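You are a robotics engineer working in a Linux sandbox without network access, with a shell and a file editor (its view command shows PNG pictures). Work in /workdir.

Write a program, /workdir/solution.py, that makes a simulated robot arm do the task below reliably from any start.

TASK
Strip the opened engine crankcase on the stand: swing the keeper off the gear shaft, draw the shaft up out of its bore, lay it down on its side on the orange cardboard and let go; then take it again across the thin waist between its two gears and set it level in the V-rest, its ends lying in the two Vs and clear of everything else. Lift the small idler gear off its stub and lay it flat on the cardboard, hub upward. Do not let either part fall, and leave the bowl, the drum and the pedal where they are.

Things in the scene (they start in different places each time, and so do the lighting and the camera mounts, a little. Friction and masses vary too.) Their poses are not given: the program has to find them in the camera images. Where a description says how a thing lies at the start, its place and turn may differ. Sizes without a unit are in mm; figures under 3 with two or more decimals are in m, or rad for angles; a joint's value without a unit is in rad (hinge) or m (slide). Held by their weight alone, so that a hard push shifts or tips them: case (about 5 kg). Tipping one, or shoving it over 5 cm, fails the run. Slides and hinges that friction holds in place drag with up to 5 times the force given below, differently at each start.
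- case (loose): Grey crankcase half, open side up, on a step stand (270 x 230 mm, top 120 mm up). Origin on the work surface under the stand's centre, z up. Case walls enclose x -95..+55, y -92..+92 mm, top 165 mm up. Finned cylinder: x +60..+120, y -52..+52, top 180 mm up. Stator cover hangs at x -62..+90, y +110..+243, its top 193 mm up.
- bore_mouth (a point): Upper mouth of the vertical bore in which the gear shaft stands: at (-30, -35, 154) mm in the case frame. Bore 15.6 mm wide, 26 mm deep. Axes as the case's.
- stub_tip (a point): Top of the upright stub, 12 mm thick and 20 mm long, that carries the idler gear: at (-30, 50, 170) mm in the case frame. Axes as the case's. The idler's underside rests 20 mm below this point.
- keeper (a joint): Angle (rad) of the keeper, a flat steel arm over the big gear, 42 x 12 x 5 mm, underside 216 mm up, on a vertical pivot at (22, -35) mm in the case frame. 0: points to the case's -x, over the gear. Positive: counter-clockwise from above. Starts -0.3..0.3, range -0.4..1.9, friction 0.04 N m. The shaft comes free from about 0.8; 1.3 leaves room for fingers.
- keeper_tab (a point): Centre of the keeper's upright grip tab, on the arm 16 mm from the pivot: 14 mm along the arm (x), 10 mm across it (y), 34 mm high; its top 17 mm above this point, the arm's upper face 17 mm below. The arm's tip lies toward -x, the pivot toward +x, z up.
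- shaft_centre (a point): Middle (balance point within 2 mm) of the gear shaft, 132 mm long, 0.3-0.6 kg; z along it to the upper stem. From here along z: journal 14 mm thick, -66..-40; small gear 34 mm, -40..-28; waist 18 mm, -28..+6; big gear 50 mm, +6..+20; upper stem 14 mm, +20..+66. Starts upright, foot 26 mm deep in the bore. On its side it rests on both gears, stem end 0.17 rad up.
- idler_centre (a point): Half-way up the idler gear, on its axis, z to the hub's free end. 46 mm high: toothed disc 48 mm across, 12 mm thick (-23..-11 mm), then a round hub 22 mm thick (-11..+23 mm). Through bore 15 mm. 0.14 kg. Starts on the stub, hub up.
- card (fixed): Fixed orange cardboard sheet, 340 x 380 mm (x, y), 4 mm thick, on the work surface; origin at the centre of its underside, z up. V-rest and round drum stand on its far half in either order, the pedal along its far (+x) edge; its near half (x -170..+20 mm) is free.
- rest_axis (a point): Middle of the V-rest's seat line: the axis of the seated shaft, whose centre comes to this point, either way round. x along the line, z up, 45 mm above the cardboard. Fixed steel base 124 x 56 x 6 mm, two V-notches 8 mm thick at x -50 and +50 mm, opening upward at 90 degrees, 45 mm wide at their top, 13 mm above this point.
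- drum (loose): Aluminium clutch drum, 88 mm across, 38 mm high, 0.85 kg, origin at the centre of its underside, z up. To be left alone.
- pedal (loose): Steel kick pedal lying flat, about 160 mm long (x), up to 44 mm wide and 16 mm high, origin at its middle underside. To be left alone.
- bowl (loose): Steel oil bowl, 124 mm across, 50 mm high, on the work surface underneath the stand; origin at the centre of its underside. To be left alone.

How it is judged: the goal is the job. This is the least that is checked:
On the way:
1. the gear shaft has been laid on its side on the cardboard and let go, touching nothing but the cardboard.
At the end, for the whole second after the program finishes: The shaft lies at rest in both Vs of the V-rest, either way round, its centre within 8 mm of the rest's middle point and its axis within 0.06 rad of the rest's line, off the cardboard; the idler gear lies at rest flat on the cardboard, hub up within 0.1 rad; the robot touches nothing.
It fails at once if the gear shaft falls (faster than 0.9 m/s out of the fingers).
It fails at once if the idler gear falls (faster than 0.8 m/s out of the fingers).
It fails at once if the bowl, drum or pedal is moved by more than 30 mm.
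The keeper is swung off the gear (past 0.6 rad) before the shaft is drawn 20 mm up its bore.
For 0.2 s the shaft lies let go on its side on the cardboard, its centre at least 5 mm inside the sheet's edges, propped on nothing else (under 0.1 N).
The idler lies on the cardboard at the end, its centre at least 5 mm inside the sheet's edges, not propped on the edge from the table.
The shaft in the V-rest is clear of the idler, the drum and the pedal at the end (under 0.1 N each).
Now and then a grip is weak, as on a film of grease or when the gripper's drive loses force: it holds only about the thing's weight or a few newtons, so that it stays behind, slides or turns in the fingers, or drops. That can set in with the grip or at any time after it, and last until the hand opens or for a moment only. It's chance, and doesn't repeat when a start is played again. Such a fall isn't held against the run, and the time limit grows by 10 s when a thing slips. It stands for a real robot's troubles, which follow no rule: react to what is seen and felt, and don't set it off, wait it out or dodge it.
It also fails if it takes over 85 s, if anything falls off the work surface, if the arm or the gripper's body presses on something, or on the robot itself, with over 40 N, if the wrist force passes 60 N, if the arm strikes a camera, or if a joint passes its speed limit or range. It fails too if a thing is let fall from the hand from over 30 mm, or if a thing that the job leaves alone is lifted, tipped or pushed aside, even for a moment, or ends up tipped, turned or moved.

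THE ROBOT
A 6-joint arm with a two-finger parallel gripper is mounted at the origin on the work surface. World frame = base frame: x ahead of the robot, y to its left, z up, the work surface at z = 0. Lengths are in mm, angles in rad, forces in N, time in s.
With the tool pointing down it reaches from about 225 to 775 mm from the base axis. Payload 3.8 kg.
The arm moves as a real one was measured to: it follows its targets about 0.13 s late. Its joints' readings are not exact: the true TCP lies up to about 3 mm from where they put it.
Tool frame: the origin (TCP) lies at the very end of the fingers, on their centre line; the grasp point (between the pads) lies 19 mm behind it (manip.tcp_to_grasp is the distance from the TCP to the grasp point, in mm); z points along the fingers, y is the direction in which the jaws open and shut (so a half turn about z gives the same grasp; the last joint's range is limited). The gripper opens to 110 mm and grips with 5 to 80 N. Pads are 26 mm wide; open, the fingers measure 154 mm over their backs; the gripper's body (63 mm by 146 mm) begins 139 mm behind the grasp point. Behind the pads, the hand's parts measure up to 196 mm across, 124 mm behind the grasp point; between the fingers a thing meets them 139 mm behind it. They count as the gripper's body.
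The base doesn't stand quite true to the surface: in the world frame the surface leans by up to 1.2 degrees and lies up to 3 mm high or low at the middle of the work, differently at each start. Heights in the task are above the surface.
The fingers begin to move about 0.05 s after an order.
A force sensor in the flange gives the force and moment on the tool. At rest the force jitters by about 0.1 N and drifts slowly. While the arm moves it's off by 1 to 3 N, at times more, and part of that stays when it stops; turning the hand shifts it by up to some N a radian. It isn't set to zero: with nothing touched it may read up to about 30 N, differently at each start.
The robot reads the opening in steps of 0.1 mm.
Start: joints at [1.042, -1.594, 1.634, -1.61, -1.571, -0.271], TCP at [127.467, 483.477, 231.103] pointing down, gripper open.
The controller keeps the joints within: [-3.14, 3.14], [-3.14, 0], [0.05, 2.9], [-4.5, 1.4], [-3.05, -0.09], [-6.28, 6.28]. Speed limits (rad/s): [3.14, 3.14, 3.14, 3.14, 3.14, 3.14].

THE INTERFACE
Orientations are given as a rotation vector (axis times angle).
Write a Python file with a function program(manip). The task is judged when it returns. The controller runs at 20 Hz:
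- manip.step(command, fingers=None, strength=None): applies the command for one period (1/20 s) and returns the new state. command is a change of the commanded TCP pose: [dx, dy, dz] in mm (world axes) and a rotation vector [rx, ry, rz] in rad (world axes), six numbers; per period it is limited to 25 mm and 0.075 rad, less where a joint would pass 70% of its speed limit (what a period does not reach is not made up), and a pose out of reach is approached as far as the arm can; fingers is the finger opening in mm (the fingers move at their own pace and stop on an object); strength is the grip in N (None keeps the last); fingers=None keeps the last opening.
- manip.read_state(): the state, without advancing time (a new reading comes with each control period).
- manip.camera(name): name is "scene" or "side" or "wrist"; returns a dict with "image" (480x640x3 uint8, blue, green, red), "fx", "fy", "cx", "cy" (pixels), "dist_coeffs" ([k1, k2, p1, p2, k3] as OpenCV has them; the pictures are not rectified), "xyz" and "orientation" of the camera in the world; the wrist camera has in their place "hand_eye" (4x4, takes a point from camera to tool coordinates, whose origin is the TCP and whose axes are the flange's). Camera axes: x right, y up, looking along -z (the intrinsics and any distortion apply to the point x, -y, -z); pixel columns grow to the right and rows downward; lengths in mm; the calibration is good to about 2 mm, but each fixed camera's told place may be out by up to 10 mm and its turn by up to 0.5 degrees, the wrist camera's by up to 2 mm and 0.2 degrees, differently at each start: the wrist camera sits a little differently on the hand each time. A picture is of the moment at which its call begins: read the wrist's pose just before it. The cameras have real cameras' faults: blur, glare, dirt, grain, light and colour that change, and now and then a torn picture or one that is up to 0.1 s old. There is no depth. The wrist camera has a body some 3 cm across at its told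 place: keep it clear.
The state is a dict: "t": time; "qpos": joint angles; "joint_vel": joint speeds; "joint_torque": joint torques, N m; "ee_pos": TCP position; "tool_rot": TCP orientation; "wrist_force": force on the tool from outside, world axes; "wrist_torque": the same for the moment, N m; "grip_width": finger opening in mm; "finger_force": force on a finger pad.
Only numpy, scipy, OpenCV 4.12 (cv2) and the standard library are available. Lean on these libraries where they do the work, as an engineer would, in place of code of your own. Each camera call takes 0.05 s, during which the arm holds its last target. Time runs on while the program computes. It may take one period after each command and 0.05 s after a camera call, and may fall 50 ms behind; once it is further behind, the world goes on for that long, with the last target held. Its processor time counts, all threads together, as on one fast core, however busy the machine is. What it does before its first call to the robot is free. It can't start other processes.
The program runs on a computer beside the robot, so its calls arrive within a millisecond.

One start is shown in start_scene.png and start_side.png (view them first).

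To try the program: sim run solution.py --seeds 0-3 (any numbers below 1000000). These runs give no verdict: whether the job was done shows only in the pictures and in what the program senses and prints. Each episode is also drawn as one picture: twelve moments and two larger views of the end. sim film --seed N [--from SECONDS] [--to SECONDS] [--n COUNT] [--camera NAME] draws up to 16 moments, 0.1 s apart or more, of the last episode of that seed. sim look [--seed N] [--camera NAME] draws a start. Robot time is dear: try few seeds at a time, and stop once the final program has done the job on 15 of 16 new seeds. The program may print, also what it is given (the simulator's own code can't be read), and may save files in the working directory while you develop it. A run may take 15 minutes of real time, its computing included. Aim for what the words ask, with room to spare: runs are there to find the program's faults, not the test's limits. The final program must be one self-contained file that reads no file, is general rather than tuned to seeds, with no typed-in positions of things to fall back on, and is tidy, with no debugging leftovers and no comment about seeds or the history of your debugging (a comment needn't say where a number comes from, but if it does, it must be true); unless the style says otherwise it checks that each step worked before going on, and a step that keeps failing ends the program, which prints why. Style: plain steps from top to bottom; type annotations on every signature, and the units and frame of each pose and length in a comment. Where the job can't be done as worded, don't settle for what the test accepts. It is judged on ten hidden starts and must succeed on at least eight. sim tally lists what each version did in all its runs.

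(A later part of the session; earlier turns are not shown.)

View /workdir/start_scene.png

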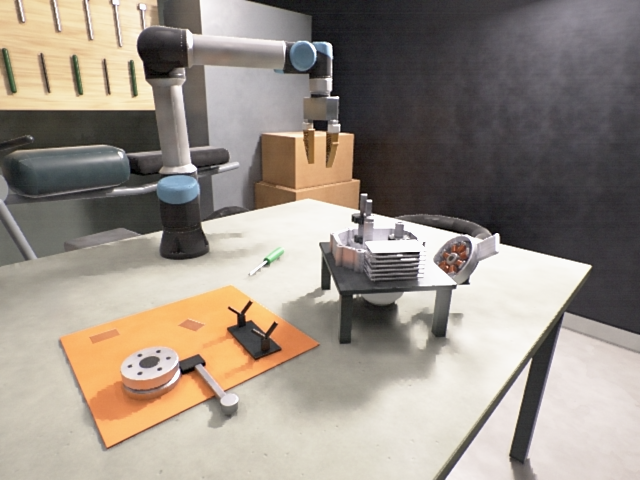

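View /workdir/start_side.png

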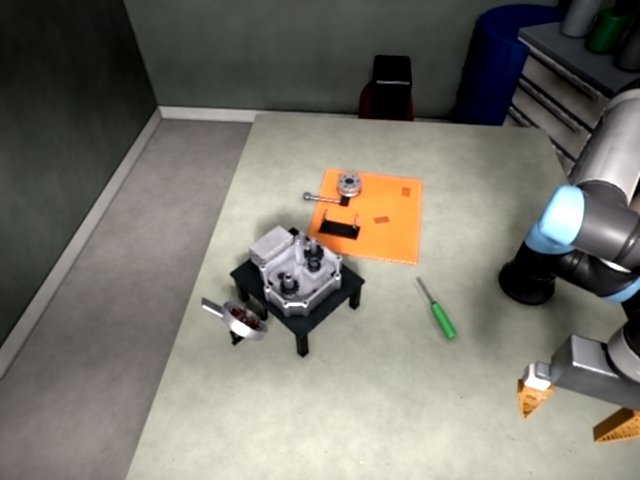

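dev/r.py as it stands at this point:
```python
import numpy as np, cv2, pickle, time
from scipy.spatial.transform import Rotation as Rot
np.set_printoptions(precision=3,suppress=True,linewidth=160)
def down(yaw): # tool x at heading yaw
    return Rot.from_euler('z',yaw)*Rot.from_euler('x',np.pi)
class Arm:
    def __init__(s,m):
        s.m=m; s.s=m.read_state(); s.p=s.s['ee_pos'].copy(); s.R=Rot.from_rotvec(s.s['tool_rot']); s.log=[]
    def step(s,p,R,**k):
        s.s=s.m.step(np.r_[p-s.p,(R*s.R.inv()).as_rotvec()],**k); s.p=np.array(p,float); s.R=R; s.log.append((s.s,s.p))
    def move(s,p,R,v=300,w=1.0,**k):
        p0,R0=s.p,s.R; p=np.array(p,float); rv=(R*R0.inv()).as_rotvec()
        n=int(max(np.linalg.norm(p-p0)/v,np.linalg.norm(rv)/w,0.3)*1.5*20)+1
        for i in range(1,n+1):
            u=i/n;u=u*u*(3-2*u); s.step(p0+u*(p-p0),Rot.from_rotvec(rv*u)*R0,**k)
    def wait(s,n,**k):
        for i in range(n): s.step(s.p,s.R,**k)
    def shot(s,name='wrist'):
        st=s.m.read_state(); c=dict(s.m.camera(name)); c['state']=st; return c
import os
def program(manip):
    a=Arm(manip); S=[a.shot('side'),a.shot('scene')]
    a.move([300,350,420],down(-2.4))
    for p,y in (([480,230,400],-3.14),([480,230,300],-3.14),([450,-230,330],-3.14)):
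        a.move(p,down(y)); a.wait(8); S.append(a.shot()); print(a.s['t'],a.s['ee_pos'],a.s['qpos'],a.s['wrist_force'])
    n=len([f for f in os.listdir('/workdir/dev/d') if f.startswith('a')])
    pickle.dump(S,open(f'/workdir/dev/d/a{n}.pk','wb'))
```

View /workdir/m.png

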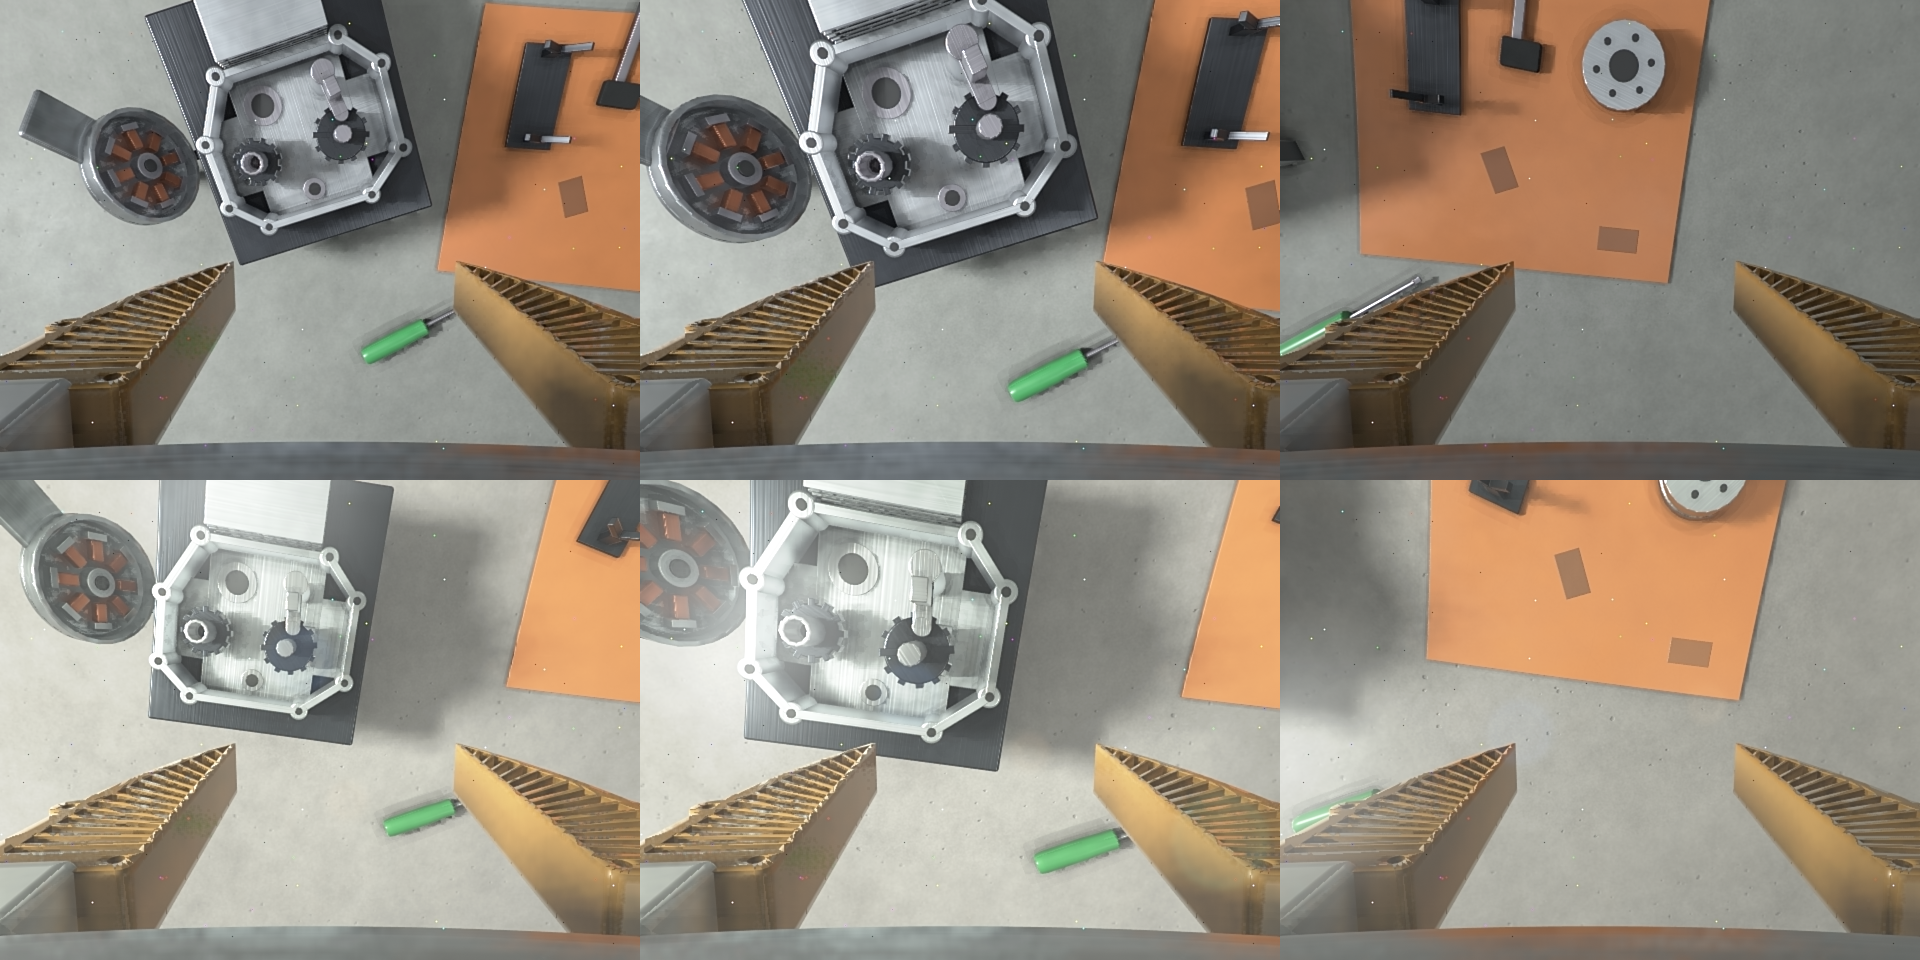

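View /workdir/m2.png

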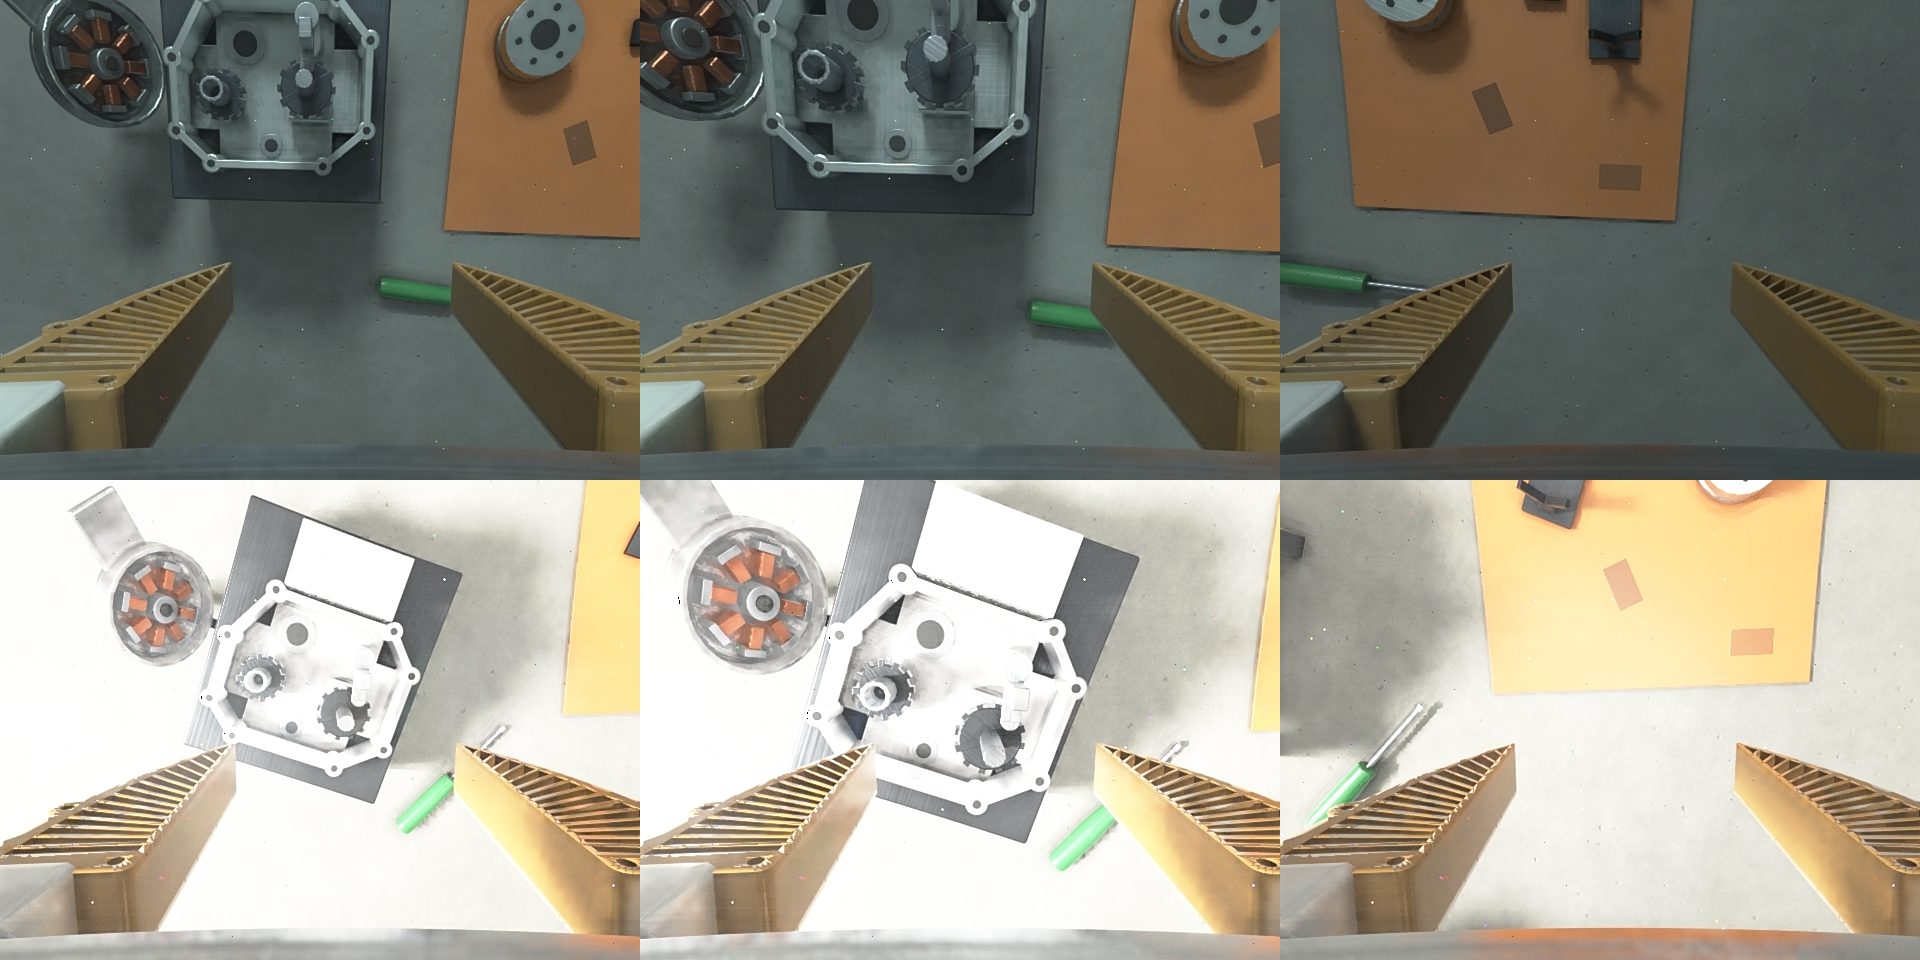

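```bash
cd /workdir; cat >> dev/lib.py <<'E'
class View:
    def __init__(s,c):
        s.img=c['image']; s.K=np.array([[c['fx'],0,c['cx']],[0,c['fy'],c['cy']],[0,0,1]]); s.d=np.array(c['dist_coeffs'])
        if 'hand_eye' in c:
            Rt=Rot.from_rotvec(c['state']['tool_rot']).as_matrix(); H=c['hand_eye']
            s.R=Rt@H[:3,:3]; s.o=Rt@H[:3,3]+c['state']['ee_pos']
        else: s.R=Rot.from_rotvec(c['orientation']).as_matrix(); s.o=np.array(c['xyz'])
        s.R=s.R@np.diag([1,-1,-1])
    def proj(s,P):
        q=(np.asarray(P,float)-s.o)@s.R; x=q[...,0]/q[...,2]; y=q[...,1]/q[...,2]; r=x*x+y*y;k1,k2,p1,p2,k3=s.d
        f=1+r*(k1+r*(k2+r*k3))
        return np.stack([s.K[0,0]*(x*f+2*p1*x*y+p2*(r+2*x*x))+s.K[0,2],s.K[1,1]*(y*f+p1*(r+2*y*y)+2*p2*x*y)+s.K[1,2]],-1)
    def ray(s,uv):
        n=cv2.undistortPoints(np.array(uv,float).reshape(-1,1,2),s.K,s.d)[:,0]; return np.c_[n,np.ones(len(n))]@s.R.T
    def plane(s,uv,z):
        r=s.ray(uv); return s.o+r*((z-s.o[2])/r[:,2])[:,None]
    def ortho(s,c,z,half,res,yaw=0):
        g=np.arange(-half,half+res/2,res); X,Y=np.meshgrid(g,-g); C,S=np.cos(yaw),np.sin(yaw)
        uv=s.proj(np.stack([c[0]+C*X-S*Y,c[1]+S*X+C*Y,0*X+z],-1)).astype(np.float32)
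        return cv2.remap(s.img,uv,None,cv2.INTER_CUBIC)
E
cat > dev/t1.py <<'E'
exec(open('dev/lib.py').read())
from scipy.optimize import least_squares
D=[pickle.load(open(f'dev/d/a{i}.pk','rb')) for i in range(4)]
v1,v2=View(D[0][2]),View(D[0][3])
a=[(215,76),(205,145),(229,208),(268,227),(371,195),(403,147),(384,63),(337,34),(262,104),(314,188),(342,133),(255,162),(322,69)]
b=[(821,52),(810,142),(842,224),(893,246),(1024,206),(1065,145),(1038,34),(982,-1),(886,91),(952,198),(989,126),(873,166),(961,41)]
for p,q in zip(a,b):
    q=(q[0]-640,q[1])
    r=least_squares(lambda P:np.r_[v1.proj(P)-p,v2.proj(P)-q],[500,200,160]); print(r.x,r.fun, v1.plane([p],165))
print(v1.plane([(240,264),(431,206),(148,7)],120))
cv2.imwrite('m.png',np.hstack([cv2.resize(D[0][3]['image'][:300,140:470],None,fx=3,fy=3,interpolation=cv2.INTER_CUBIC),cv2.resize(D[1][3]['image'][:300,90:420],None,fx=3,fy=3,interpolation=cv2.INTER_CUBIC)]))
E
python3 dev/t1.py
```

View /workdir/m.png

```text
[614.163 342.241 169.811] [-0.044  0.062  0.034 -0.048] [[614.954 343.292 165.   ]]
[552.36  356.05  168.252] [ 0.009 -0.119 -0.007  0.092] [[552.301 356.903 165.   ]]
[491.882 334.069 176.638] [ 0.206  0.366 -0.16  -0.286] [[490.866 336.735 165.   ]]
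[469.53  299.648 152.498] [-0.004 -0.003  0.003  0.002] [[471.534 298.037 165.   ]]
[504.828 193.676 169.598] [ 0.179 -0.199 -0.14   0.156] [[504.221 193.388 165.   ]]
[550.942 163.203 164.896] [-0.    -0.003  0.     0.003] [[550.938 163.22  165.   ]]
[629.296 185.    156.652] [-1.586 -0.98   1.226  0.755] [[626.929 184.46  165.   ]]
[656.202 227.478 144.739] [ 0.797  0.082 -0.617 -0.063] [[651.546 228.716 165.   ]]
[596.091 306.991 113.623] [ 0.097 -0.123 -0.077  0.098] [[590.808 300.245 165.   ]]
[511.655 250.03  172.98 ] [ 0.59   0.187 -0.461 -0.146] [[511.249 250.813 165.   ]]
[560.553 225.829 249.81 ] [ 0.402  0.335 -0.293 -0.244] [[564.429 223.16  165.   ]]
[536.642 303.061 203.828] [ 0.088  0.702 -0.066 -0.534] [[536.552 309.045 165.   ]]
[616.632 242.316 197.048] [ 0.075 -0.003 -0.056  0.002] [[622.037 242.616 165.   ]]
[[421.573 336.63  120.   ]
 [487.84  122.406 120.   ]
 [682.66  414.118 120.   ]]
```

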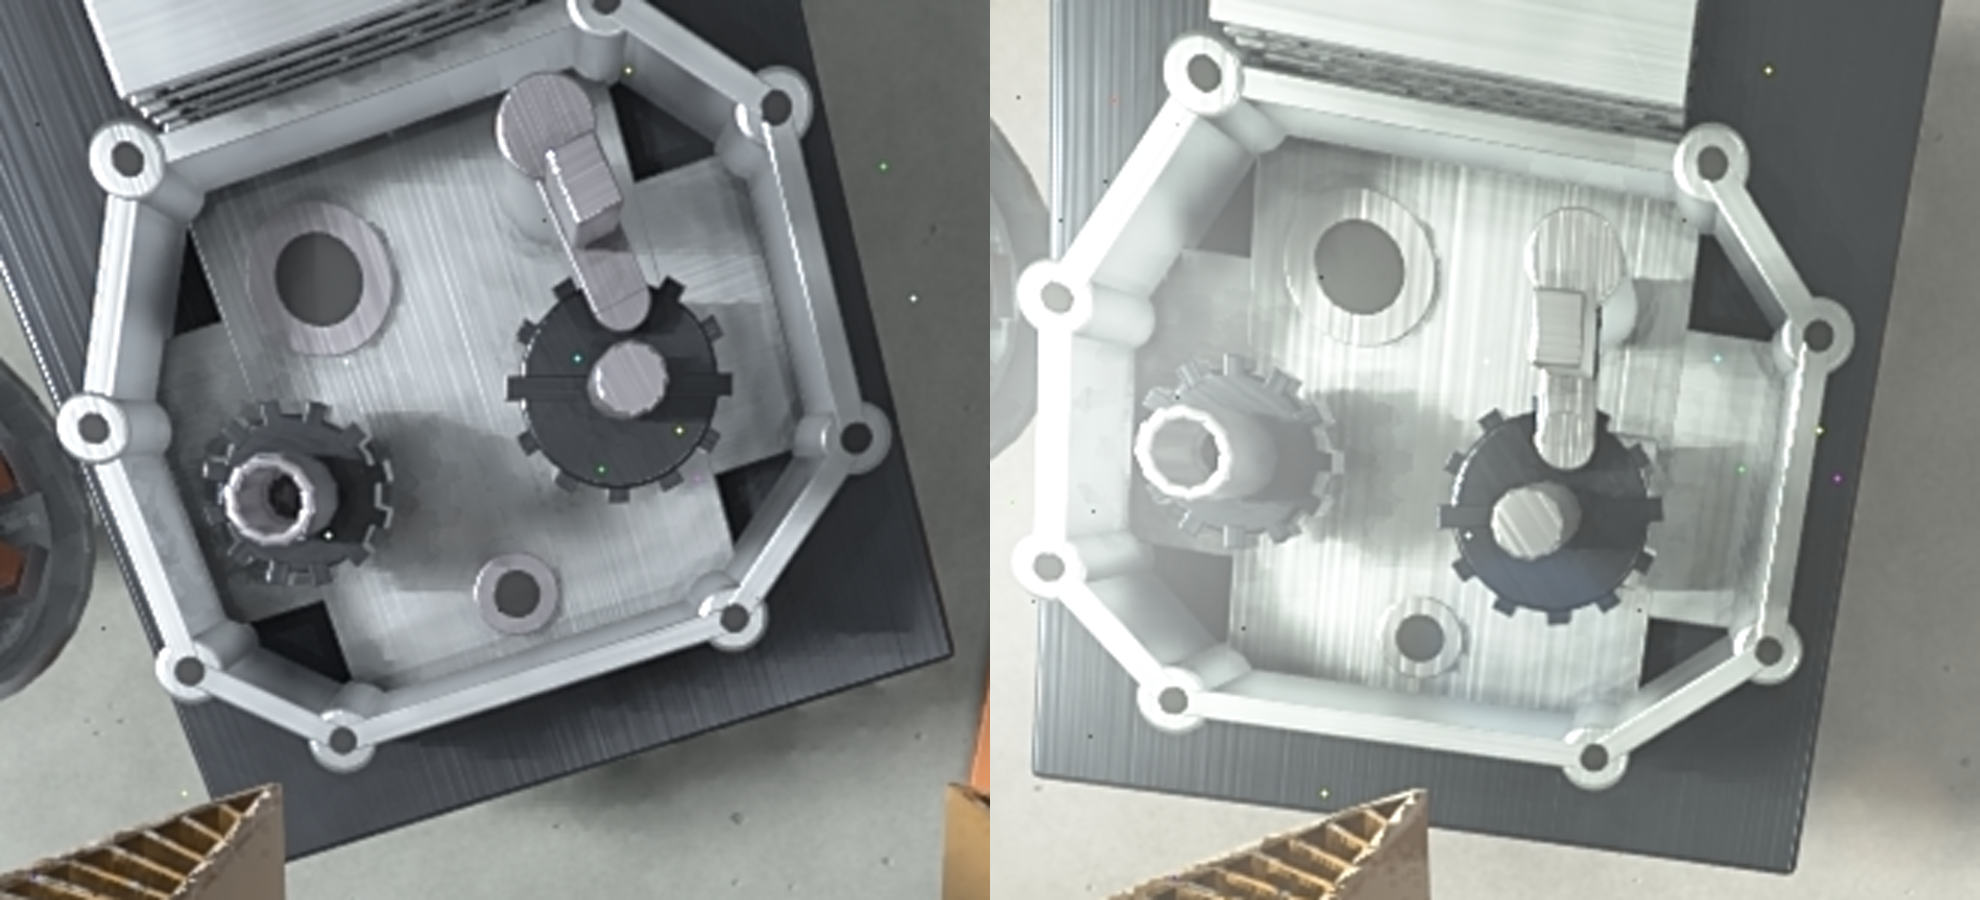

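```bash
cd /workdir; cat > dev/t2.py <<'E'
exec(open('dev/lib.py').read())
from scipy.optimize import least_squares
D=[pickle.load(open(f'dev/d/a{i}.pk','rb')) for i in range(4)]
H=np.array([(55,62),(0,92),(-65,92),(-95,60),(-95,-50),(-60,-92),(20,-92),(55,-58)],float)
clicks={(0,2):[(215,76),(205,145),(229,208),(268,227),(371,195),(403,147),(384,63),(337,34)],
(0,3):[(181,52),(170,142),(202,224),(253,246),(384,206),(425,145),(398,34),None],
(1,2):[(200,55),(162,112),(158,180),(189,215),(298,231),(344,202),(357,120),(329,76)],
(1,3):[(160,24),(111,99),(109,189),(151,233),(291,253),(349,217),(366,111),(330,54)],
(3,2):[(275,109),(227,154),(209,218),None,(333,288),(384,270),(411,196),(396,151)],
(3,3):[(261,95),(199,155),(177,236),None,(336,324),(401,301),(435,208),(414,151)]}
r=np.hypot(*np.meshgrid(np.arange(-24,25),np.arange(-24,25)))/4
T=np.where(r<3,-1,np.where(r<6,1/3,0)).astype(np.float32)
A=[]
for (i,k),cl in clicks.items():
    v=View(D[i][k]); P=[]
    for c in cl:
        if c is None: P.append([np.nan]*2); continue
        p=v.plane([c],165)[0]; g=v.ortho(p,165,9,0.25).mean(2).astype(np.float32)
        m=cv2.GaussianBlur(cv2.matchTemplate(g,T,cv2.TM_CCORR),(0,0),2); y,x=np.unravel_index(m.argmax(),m.shape)
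        P.append(p[:2]+[(x-12)/4,-(y-12)/4])
    P=np.array(P); ok=~np.isnan(P[:,0])
    def f(x,P): return (P-x[:2])@Rot.from_euler('z',x[2]).as_matrix()[:2,:2]*x[3]
    s=least_squares(lambda x:(f(x,P)-H)[ok].ravel(),[550,250,0,1]); print(s.x); A.append(f(s.x,P))
    if k==3: 
        cv2.imwrite(f'o{i}.png',np.hstack([v.ortho(s.x,z,150,0.5,s.x[2]) for z in (120,214,255)]))
print(np.nanmean(A,0),np.nanstd(A,0))
cv2.imwrite('m.png',np.vstack([cv2.imread(f'o{i}.png') for i in (0,3)]))
E
python3 dev/t2.py
```

View /workdir/m.png

```text
[580.614 268.495   0.302   1.001]
[580.175 268.386   0.304   1.002]
[569.17  303.014  -0.146   0.993]
[568.769 303.071  -0.147   0.991]
[513.653 247.311  -0.33    0.988]
[513.261 246.925  -0.33    0.984]
[[ 54.935  60.839]
 [ -0.295  92.719]
 [-65.504  92.394]
 [-95.214  59.98 ]
 [-94.734 -49.924]
 [-59.605 -91.583]
 [ 20.277 -91.4  ]
 [ 55.081 -59.238]] [[0.165 0.138]
 [0.081 0.07 ]
 [0.221 0.168]
 [0.101 0.198]
 [0.143 0.152]
 [0.187 0.086]
 [0.031 0.266]
 [0.152 0.229]]
```

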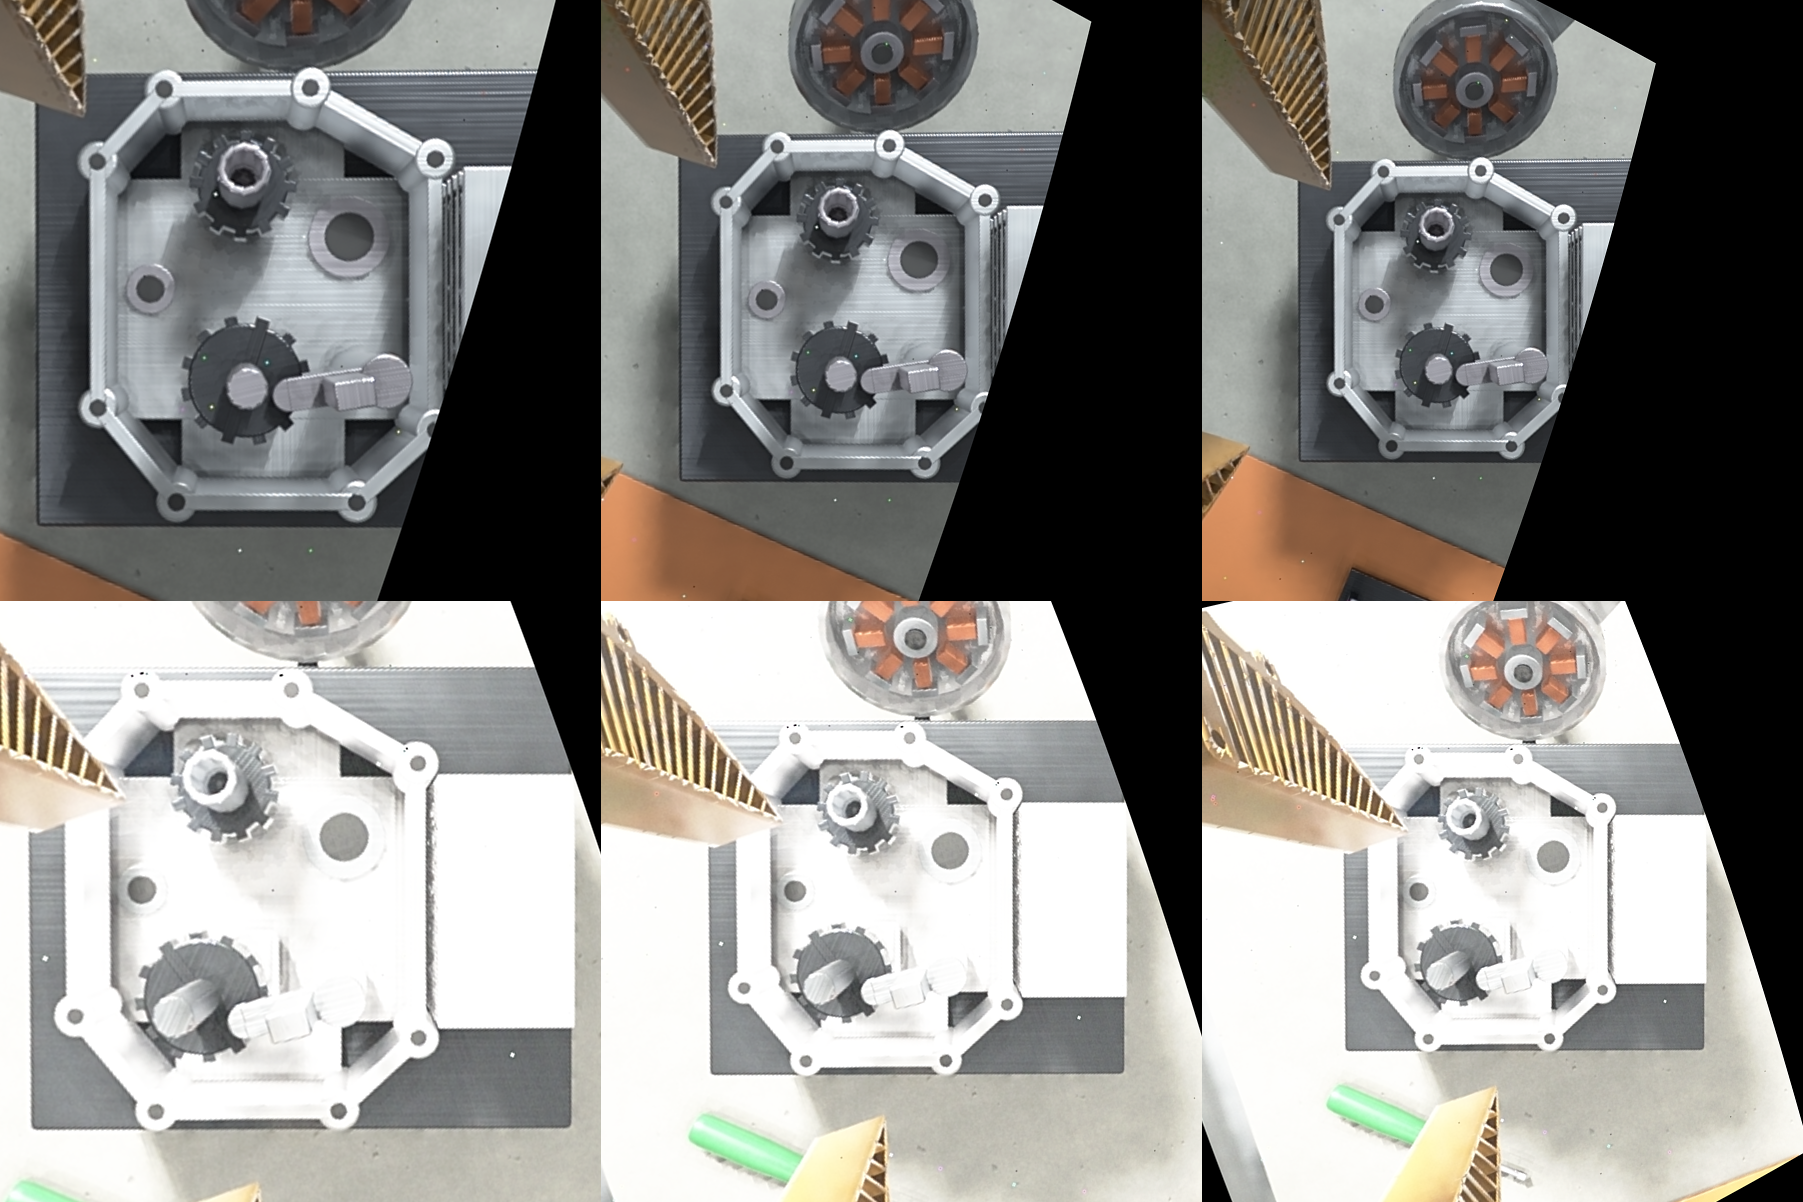

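```bash
cd /workdir; cat > dev/t3.py <<'E'
exec(open('dev/lib.py').read())
D=[pickle.load(open(f'dev/d/a{i}.pk','rb')) for i in range(4)]
H=np.array([(55,60),(0,92),(-65,92),(-95,60),(-95,-50),(-60,-92),(20,-92),(55,-60)],float)
out=[];o2=[]
for d in D:
    v=View(d[0]); t=time.time()
    res=5; O=v.ortho([450,0],140,700,res); g=np.log(O.mean(2).astype(np.float32)+10)
    best=[]
    for yaw in np.arange(0,2*np.pi,np.pi/18):
        T=np.ones((81,81),np.float32); M=np.zeros_like(T)
        def poly(P): return np.round((np.array(P)@Rot.from_euler('z',yaw).as_matrix()[:2,:2].T*[1,-1]/res+40)).astype(np.int32)
        box=lambda a,b,c,e:[(a,c),(b,c),(b,e),(a,e)]
        cv2.fillPoly(M,[poly(box(-160,160,-140,140))],1)
        cv2.fillPoly(T,[poly(box(-135,135,-115,115))],0)
        cv2.fillPoly(T,[poly(H)],1);cv2.fillPoly(T,[poly(box(55,120,-52,52))],1)
        m=np.nan_to_num(cv2.matchTemplate(g,T,cv2.TM_CCOEFF_NORMED,mask=M),posinf=0); y,x=np.unravel_index(m.argmax(),m.shape)
        best.append((m.max(),450-700+(x+40)*res,700-(y+40)*res,yaw))
    best.sort(reverse=True); print(np.array(best[:3]),time.time()-t)
    out.append(cv2.resize(O,None,fx=1.7,fy=1.7)); o2.append(cv2.resize(View(d[1]).ortho([450,0],4,700,res),None,fx=1.7,fy=1.7))
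cv2.imwrite('m.png',np.vstack([np.hstack(out),np.hstack(o2)]))
E
python3 dev/t3.py
```

View /workdir/m.png

```text
[[  0.428 575.    270.      0.349]
 [  0.39  570.    285.      0.175]
 [  0.372 570.    290.      0.   ]] 0.25034642219543457
[[  0.425 580.    320.      6.109]
 [  0.416 580.    310.      0.   ]
 [  0.365 -50.    -35.      4.363]] 0.24407196044921875
[[   0.35   570.    -185.       0.   ]
 [   0.339  585.    -195.       0.175]
 [   0.329  615.    -215.       4.887]] 0.24857664108276367
[[  0.387 510.    240.      5.934]
 [  0.367 510.    240.      6.109]
 [  0.346 510.    245.      5.76 ]] 0.24675321578979492
```

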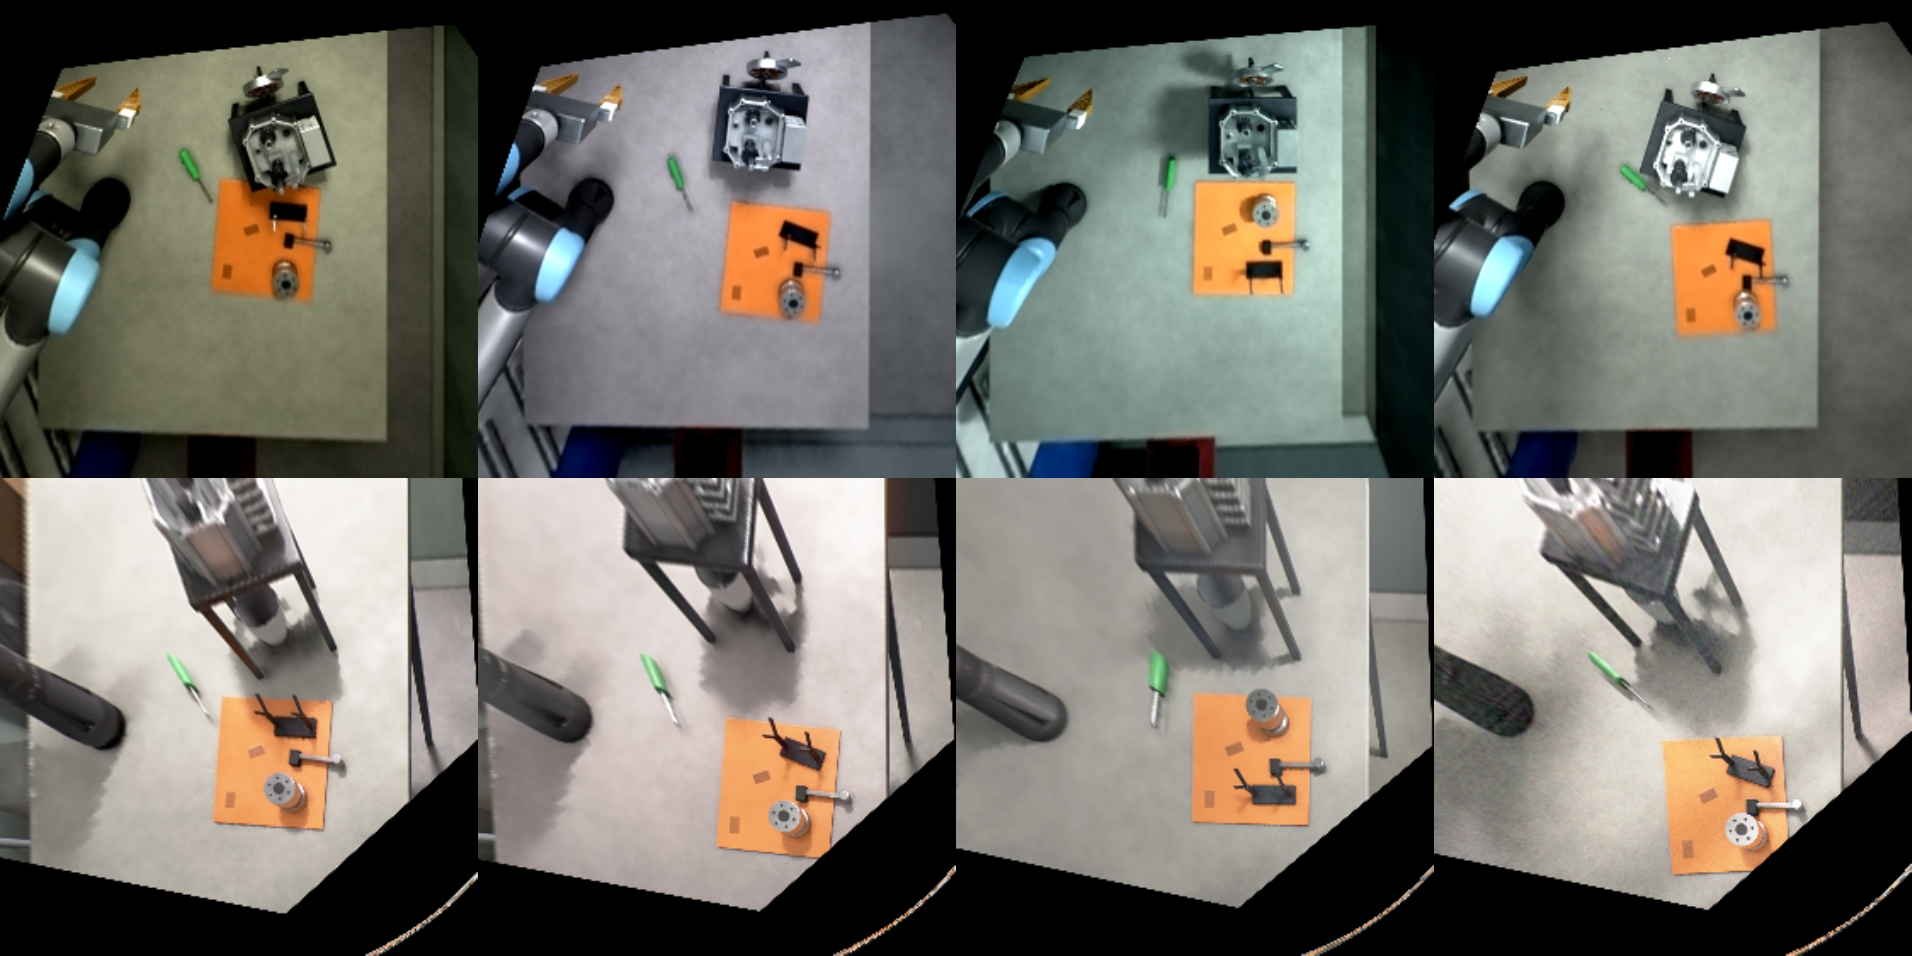

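```bash
cd /workdir; cat > dev/base.py <<'E'
from __future__ import annotations

from typing import Any, Callable, Sequence

import cv2
import numpy as np
from scipy.optimize import least_squares
from scipy.spatial.transform import RigidTransform as Pose
from scipy.spatial.transform import Rotation

Array = np.ndarray
cv2.setNumThreads(1)

PERIOD = 0.05
BOLT_HOLES = np.array([(x, y, 165.0) for x, y in [(55, 60), (0, 92), (-65, 92), (-95, 60), (-95, -50), (-60, -92), (20, -92), (55, -60)]])

class Failure(Exception):
    pass

def at(x=0.0, y=0.0, z=0.0, yaw=0.0):
    return Pose.from_components([x, y, z], Rotation.from_rotvec([0, 0, yaw]))

def tool(point, heading, pitch=0.0, behind=0.0):
    turn = Rotation.from_euler("ZYX", [heading, -pitch, np.pi])
    return Pose.from_components(np.asarray(point, float) + turn.apply([0, 0, behind]), turn)

def heading_of(pose):
    m = pose.as_matrix(); return float(np.arctan2(m[1, 0], m[0, 0]))

class View:
    def __init__(self, shot, hand):
        self.image = shot["image"]
        self.matrix = np.array([[shot["fx"], 0, shot["cx"]], [0, shot["fy"], shot["cy"]], [0, 0, 1]])
        self.distortion = np.asarray(shot["dist_coeffs"], float)
        if "hand_eye" in shot:
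            pose = hand.as_matrix() @ shot["hand_eye"]
            self.origin, axes = pose[:3, 3], pose[:3, :3]
        else:
            self.origin, axes = np.asarray(shot["xyz"]), Rotation.from_rotvec(shot["orientation"]).as_matrix()
        self.axes = axes * [1, -1, -1]

    def project(self, points):
        local = (points - self.origin) @ self.axes
        x, y = local[..., 0] / local[..., 2], local[..., 1] / local[..., 2]
        k1, k2, p1, p2, k3 = self.distortion
        r2 = x * x + y * y
        radial = 1 + r2 * (k1 + r2 * (k2 + r2 * k3))
        u = x * radial + 2 * p1 * x * y + p2 * (r2 + 2 * x * x)
        v = y * radial + 2 * p2 * x * y + p1 * (r2 + 2 * y * y)
        return np.stack([u, v], -1) * self.matrix.diagonal()[:2] + self.matrix[:2, 2]

    def plan(self, frame, half, step, image=None):
        ticks = np.arange(-half, half + step / 2, step)
        m = frame.as_matrix()
        grid = m[:3, 3] + ticks[None, :, None] * m[:3, 0] + ticks[:, None, None] * m[:3, 1]
        pixels = self.project(grid).astype(np.float32)
        return cv2.remap(self.image if image is None else image, pixels, None, cv2.INTER_LINEAR, borderMode=cv2.BORDER_REPLICATE), grid

def log_grey(image):
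    return np.log(image.astype(np.float32).mean(2) + 12)

def orange(image):
    b, g, r = cv2.split(image.astype(np.float32))
    return (r - b) / (r + 20)

def spot_card(view):
    plan, grid = view.plan(at(400, 0, 4), 600, 4)
    mask = cv2.morphologyEx((orange(plan) > 0.35).astype(np.uint8), cv2.MORPH_OPEN, np.ones((5, 5)))
    _, labels, stats, _ = cv2.connectedComponentsWithStats(mask)
    points = grid[labels == 1 + stats[1:, cv2.CC_STAT_AREA].argmax()][:, :2]
    centre, size, degrees = cv2.minAreaRect(points.astype(np.float32))
    yaw = (np.radians(degrees) + np.pi / 4) % (np.pi / 2) - np.pi / 4
    print('card',centre,size,yaw)
    return at(*centre, 4, yaw)

def spot_case(view, card):
    plan, grid = view.plan(at(400, 0, 160), 600, 4)
    grey = log_grey(plan)
    edges = np.minimum(np.hypot(cv2.Sobel(grey, -1, 1, 0), cv2.Sobel(grey, -1, 0, 1)), 1.5)
    edges[cv2.dilate(orange(plan), np.ones((7, 7))) > 0.35] = 0
    density = cv2.filter2D(edges, -1, cv2.getStructuringElement(cv2.MORPH_ELLIPSE, (55, 55)) / 2300.0)
    reach = np.hypot(grid[..., 0], grid[..., 1])
    density[(grid[..., 0] < 225) | (reach > 775)] = 0
    return grid.reshape(-1, 3)[density.argmax()]

def hole_response(grey, step):
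    ticks = np.arange(-int(7 / step), int(7 / step) + 1) * step
    radius = np.hypot(*np.meshgrid(ticks, ticks))
    template = np.clip((radius - 3) / step + 0.5, 0, 1).astype(np.float32)
    mask = (radius < 6.6).astype(np.float32)
    kernel = (template - template[mask > 0].mean()) * mask
    kernel /= np.linalg.norm(kernel)
    mean = cv2.filter2D(grey, -1, mask / mask.sum())
    spread = np.sqrt(np.maximum(cv2.filter2D(grey * grey, -1, mask) - mean * mean * mask.sum(), 0) + 0.03 ** 2 * mask.sum())
    return cv2.filter2D(grey, -1, kernel) / spread

def match_case(view, near):
    plan, grid = view.plan(at(near[0], near[1], 165), 200, 1.0)
    response = hole_response(log_grey(plan), 1.0)
    peaks = np.flatnonzero((response == cv2.dilate(response, np.ones((7, 7)))) & (response > 0.45))
    spots = grid.reshape(-1, 3)[peaks[np.argsort(-response.ravel()[peaks])[:30]]] @ [1, 1j, 0]
    holes = BOLT_HOLES @ [1, 1j, 0]
    best = (0.0, None)
    for a, b in zip(*np.triu_indices(len(holes), 2)):
        turns = (spots[:, None] - spots) / (holes[a] - holes[b])
        for i, j in zip(*np.nonzero(abs(abs(turns) - 1) < 0.04)):
            shift = spots[i] - turns[i, j] * holes[a]
            misses = abs((turns[i, j] * holes + shift)[:, None] - spots).min(1)
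            score = np.clip(1 - (misses / 3) ** 2, 0, 1).sum()
            if score > best[0]:
                best = (score, at(shift.real, shift.imag, 0, np.angle(turns[i, j])))
    print('match',best[0])
    return best[1] if best[0] > 4.5 else None

def refine_case(views, case):
    sightings = []
    for view in views:
        for hole in BOLT_HOLES:
            plan, grid = view.plan(case * at(*hole), 12, 0.25)
            response = hole_response(log_grey(plan), 0.25)[28:-28, 28:-28]
            if response.max() > 0.55:
                sightings.append((view, hole, view.project(grid[28:-28, 28:-28].reshape(-1, 3)[response.argmax()])))
    def moved(x):
        return case * Pose.from_components(x[:3], Rotation.from_rotvec(x[3:] / 200))
    def errors(x):
        pose = moved(x)
        tilt = pose.as_matrix()[:2, 2]
        return np.concatenate([(v.project(pose.apply(h)) - px) / 0.4 for v, h, px in sightings] + [tilt / 0.012])
    fit = least_squares(errors, np.zeros(6), loss="soft_l1")
    p=moved(fit.x)
    print('case',len(sightings),p.translation,p.rotation.as_rotvec(),np.sqrt(np.mean(fit.fun**2)))
    return p

def keeper_angle(view, case):
    grey = log_grey(view.image)
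    angles = np.arange(-0.45, 0.46, 0.01)
    along = np.arange(31, 39.0)
    scores = []
    for angle in angles:
        arm = case * at(22, -35, 221, angle)
        def strip(ys):
            points = np.array([(-x, y, 0) for x in along for y in ys], float)
            return cv2.remap(grey, view.project(arm.apply(points)).astype(np.float32)[None], None, cv2.INTER_LINEAR).mean()
        scores.append(strip([-5,-4,-3, 3,4,5]) - strip([-9,-8,-7, 7,8,9]))
    return angles[np.argmax(scores)], max(scores)

class Hand:
    def __init__(self, manip):
        self.manip = manip
        self.state = manip.read_state()
        self.target = self.pose
    @property
    def pose(self):
        return Pose.from_components(self.state["ee_pos"], Rotation.from_rotvec(self.state["tool_rot"]))
    @property
    def force(self):
        return np.asarray(self.state["wrist_force"])
    def step(self, target, fingers=None, strength=None):
        shift = target.translation - self.target.translation
        turn = (target.rotation * self.target.rotation.inv()).as_rotvec()
        self.state = self.manip.step(np.r_[shift, turn], fingers, strength)
        self.target = target
    def hold(self, seconds, fingers=None, strength=None):
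        forces=[]
        for _ in range(round(seconds / PERIOD)):
            self.step(self.target, fingers, strength); forces.append(self.force)
        return np.mean(forces[-3:],0)
    def move(self, goal, speed=300.0, fingers=None, behind=0.0):
        pivot = at(z=behind)
        start, end = self.target * pivot, goal * pivot
        shift = end.translation - start.translation
        turn = (end.rotation * start.rotation.inv()).as_rotvec()
        length = np.linalg.norm(shift)
        seconds = max(1.5 * length / speed, 1.5 * np.linalg.norm(turn) / 1.3, np.sqrt(6 * length / 1500), 0.1)
        count = int(np.ceil(seconds / PERIOD))
        for u in np.arange(1, count + 1) / count:
            s = u * u * (3 - 2 * u)
            self.step(Pose.from_components(start.translation + s * shift, Rotation.from_rotvec(s * turn) * start.rotation) * pivot.inv(), fingers)
    def look(self, name="wrist"):
        self.state = self.manip.read_state()
        return View(self.manip.camera(name), self.pose)
    def touch_down(self, depth, speed=12.0, threshold=3.0):
        zero = self.hold(0.35)
        for _ in range(int(depth / speed / PERIOD)):
            self.step(at(z=-speed * PERIOD) * self.target)
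            if self.force[2] - zero[2] > threshold:
                self.step(at(z=self.pose.translation[2]-self.target.translation[2]+0.3) * self.target)
                return True
        return False

def overhead(point, heading, height):
    """camera above the point"""
    return at(point[0], point[1], height, heading) * tool([55, -9, 0], 0)
E
cat > dev/p2.py <<'E'
def program(manip):
    h=Hand(manip)
    side=h.look('side'); card=spot_card(side); near=spot_case(side,card); print(near)
    h.move(at(z=110)*h.target)
    h.move(overhead(near,-2.3,340)); h.hold(0.4); v1=h.look()
    case=refine_case([v1],match_case(v1,near))
    yaw=heading_of(case)
    h.move(overhead(case.apply([-20,-10,0]),yaw+np.pi,300),fingers=110); h.hold(0.4); v2=h.look()
    refine_case([v2],case); case=refine_case([v1,v2],case)
    a,s=keeper_angle(v2,case); print('keeper',keeper_angle(v1,case),a,s)
    grip=lambda a,z: case*at(22,-35,0,a)*tool([-16,0,z],np.pi)
    h.move(grip(a,270),fingers=30); h.hold(.2); h.look(); h.move(grip(a,230),100); z=h.hold(0.35); MARK('grip tab')
    h.hold(0.8,0,20); h.look(); MARK('swing')
    off=np.zeros(3)
    for u in np.linspace(0,1,45):
        f=h.force-z; f[2]=0; n=np.linalg.norm(f)
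        if n>4: off+=0.02*f*(n-4)/n
        h.step(at(*off)*grip(a+(1.45-a)*u*u*(3-2*u),230))
    h.hold(.3); print('off',off); MARK('open'); h.look(); h.hold(0.4,30); h.move(at(z=60)*h.target)
    h.hold(.3); v=h.look(); print('keeper',keeper_angle(v,case))
    stem=case.apply([-30,-35,244]); hd=np.arctan2(stem[1],stem[0])-np.pi/2-0.15
    g=tool(stem,hd,0.75,19)
    h.move(at(z=45)*g,fingers=36); h.hold(.3); h.look(); h.move(g,100); h.hold(.3); MARK('grip stem'); h.look()
    h.hold(0.8,0,80); h.look(); MARK('draw'); h.move(at(z=65)*g,80); h.hold(.3); h.look(); MARK('carry')
    hd2=heading_of(card)-np.pi/2
    p=card.apply([-85,-50,0])
    h.move(tool([p[0],p[1],stem[2]+65],hd2,0.75,19)); h.move(tool([p[0],p[1],170],hd2,0.75,19)); h.hold(.3); h.look(); MARK('turn')
    h.move(tool([p[0],p[1],60],hd2,0.75-(np.pi/2-0.17),19),behind=-19); h.hold(.3); h.look(); MARK('down')
    print(h.touch_down(45)); h.hold(.3); gp=(h.pose*at(z=-19)).translation; print('touch',gp); h.look(); MARK('release')
    h.hold(.6,40); h.look(); h.move(at(z=50)*h.target)
    c=card.apply([-85,0,0])
    h.move(overhead(c,hd2,130),fingers=110); h.hold(.4); h.look(); h.hold(1);h.look()
    h.move(overhead(card.apply([50,0,0]),hd2+np.pi/2-np.pi,250)); h.hold(.4); h.look(); h.look('side'); h.look('scene')
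E
cat > dev/wrap.py <<'E'

import pickle as _pk, os as _os, time as _time, traceback as _tb
np.set_printoptions(precision=3,suppress=True,linewidth=160)
_L={'steps':[],'shots':[],'marks':[]}
_inner=program
def MARK(s): _L['marks'].append((_M.read_state()['t'],s))
_print=print
def print(*a):
    _L['marks'].append((_M.read_state()['t'],' '.join(map(str,a)))); _print('%.1f'%_M.read_state()['t'],*a)
class _W:
    def __init__(s,m): s.m=m; s.tcp_to_grasp=m.tcp_to_grasp
    def read_state(s): return s.m.read_state()
    def step(s,c,fingers=None,strength=None):
        r=s.m.step(c,fingers=fingers,strength=strength); _L['steps'].append((dict(r),np.array(c),fingers,strength)); return r
    def camera(s,n):
        st=s.m.read_state(); c=s.m.camera(n); d=dict(c); d['state']=dict(st); d['name']=n; _L['shots'].append(d); return c
def program(manip):
    global _M
    _M=manip
    try: _inner(_W(manip))
    except Exception: _print(_tb.format_exc())
    tag='%s_%d'%(_TAG,round(_L['shots'][0]['xyz'][0]*100)%10000)
    _print('log',tag); _pk.dump(_L,open(f'/workdir/dev/d/{tag}.pk','wb'))
E
cat > dev/go.sh <<'E'
#!/bin/bash
# go.sh tag seeds files...
t=$1; s=$2; shift 2; cd /workdir; (cat "$@"; echo "_TAG='$t'"; cat dev/wrap.py) > dev/r.py; sim run dev/r.py --seeds $s
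E
chmod +x dev/go.sh
cat > dev/show.py <<'E'
import sys,pickle,cv2,numpy as np
np.set_printoptions(precision=2,suppress=True,linewidth=200)
L=pickle.load(open(f'/workdir/dev/d/{sys.argv[1]}.pk','rb'))
if sys.argv[2]=='i':
    S=L['shots']; idx=[int(a) for a in sys.argv[3:]] or range(len(S)); I=[]
    for i in idx:
        m=S[i]['image'].copy(); cv2.putText(m,'%d t=%.1f'%(i,S[i]['state']['t']),(5,470),0,.8,(0,255,0),2); I.append(m)
    n=3 if len(I)<=9 else 4
    while len(I)%n: I.append(I[0]*0)
    M=np.vstack([np.hstack(I[k:k+n]) for k in range(0,len(I),n)])
    if n==4: M=cv2.resize(M,None,fx=.75,fy=.75,interpolation=cv2.INTER_AREA)
    cv2.imwrite('/workdir/m.png',M)
else:
    a,b=float(sys.argv[2]),float(sys.argv[3]); k=int(sys.argv[4]) if len(sys.argv)>4 else 1; mk=[m for m in L['marks'] if a<=m[0]<=b]; f0=None
    for i,(s,c,f,st) in enumerate(L['steps']):
        if a<=s['t']<=b:
            while mk and mk[0][0]<s['t']: print('--',mk.pop(0))
            if f0 is None: f0=s['wrist_force'];t0=s['wrist_torque']
            if i%k==0: print('%.2f'%s['t'],s['ee_pos'].round(1),'F',(s['wrist_force']-f0).round(1),'T',s['wrist_torque']-t0,'w %.1f ff %.1f'%(s['grip_width'],s['finger_force']))
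E
cat > dev/t4.py <<'E'
exec(open('dev/base.py').read())
import pickle,time
np.set_printoptions(precision=3,suppress=True)
def V(c): return View(c,Pose.from_components(c['state']['ee_pos'],Rotation.from_rotvec(c['state']['tool_rot'])))
for i in range(4):
    d=pickle.load(open(f'dev/d/a{i}.pk','rb')); t=time.time()
    card=spot_card(V(d[0])); near=spot_case(V(d[0]),card); print(near,time.time()-t)
    for k in (2,3):
        t=time.time(); c=match_case(V(d[k]),near)
        if c is None: continue
        c=refine_case([V(d[k])],c); print(keeper_angle(V(d[k]),c),time.time()-t)
E
python3 dev/t4.py
```

```text
card (540.0502319335938, -127.78924560546875) (407.06939697265625, 356.6988830566406) -0.0920467035983541
[540. 292. 160.] 0.02950143814086914
match 7.794014344322756
case 8 [582.814 269.388   0.033] [-0.    -0.015  0.307] 0.5522786940568579
(np.float64(0.1200000000000005), np.float32(0.49325418)) 0.11646556854248047
match 7.617226519370821
case 8 [582.687 270.308  -0.236] [ 0.008 -0.018  0.305] 0.7745467962311957
(np.float64(0.1200000000000005), np.float32(0.6015444)) 0.11458516120910645
card (640.3941650390625, -192.85337829589844) (379.5184020996094, 341.8997802734375) -0.10768984552537031
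[548. 324. 160.] 0.02326655387878418
match 7.733836757289128
case 8 [568.912 304.172   3.23 ] [ 0.008  0.002 -0.142] 0.2704939462260037
(np.float64(0.05000000000000043), np.float32(0.6346512)) 0.11058640480041504
match 7.885567537304351
case 8 [567.995 303.465   3.221] [ 0.003  0.005 -0.142] 0.4000559838746184
(np.float64(0.06000000000000044), np.float32(0.7139945)) 0.10818791389465332
card (604.0, -118.0) (380.0, 344.0) 0.0
[592. 308. 160.] 0.019406557083129883
match 6.569671493071775
case 7 [625.301 290.759  -1.176] [ 0.002  0.021 -0.021] 0.5887202616911043
(np.float64(0.010000000000000397), np.float32(0.24536419)) 0.10672831535339355
match 5.711234544457106
case 6 [624.113 290.477  -2.131] [ 0.001  0.026 -0.02 ] 0.7015002254104964
(np.float64(-0.00999999999999962), np.float32(0.2286663)) 0.1081697940826416
card (614.6015625, -250.42686462402344) (342.9681396484375, 382.2105712890625) 0.057628429950279614
[480. 268. 160.] 0.02234625816345215
match 7.848284657803234
case 8 [514.178 248.93    5.968] [ 0.008  0.002 -0.327] 0.2888258078757461
(np.float64(0.22000000000000058), np.float32(0.40584087)) 0.11089134216308594
match 6.923587373929189
case 7 [513.806 248.637   5.761] [ 0.009  0.002 -0.327] 0.32476785777249295
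(np.float64(0.22000000000000058), np.float32(0.47261715)) 0.11228036880493164
```

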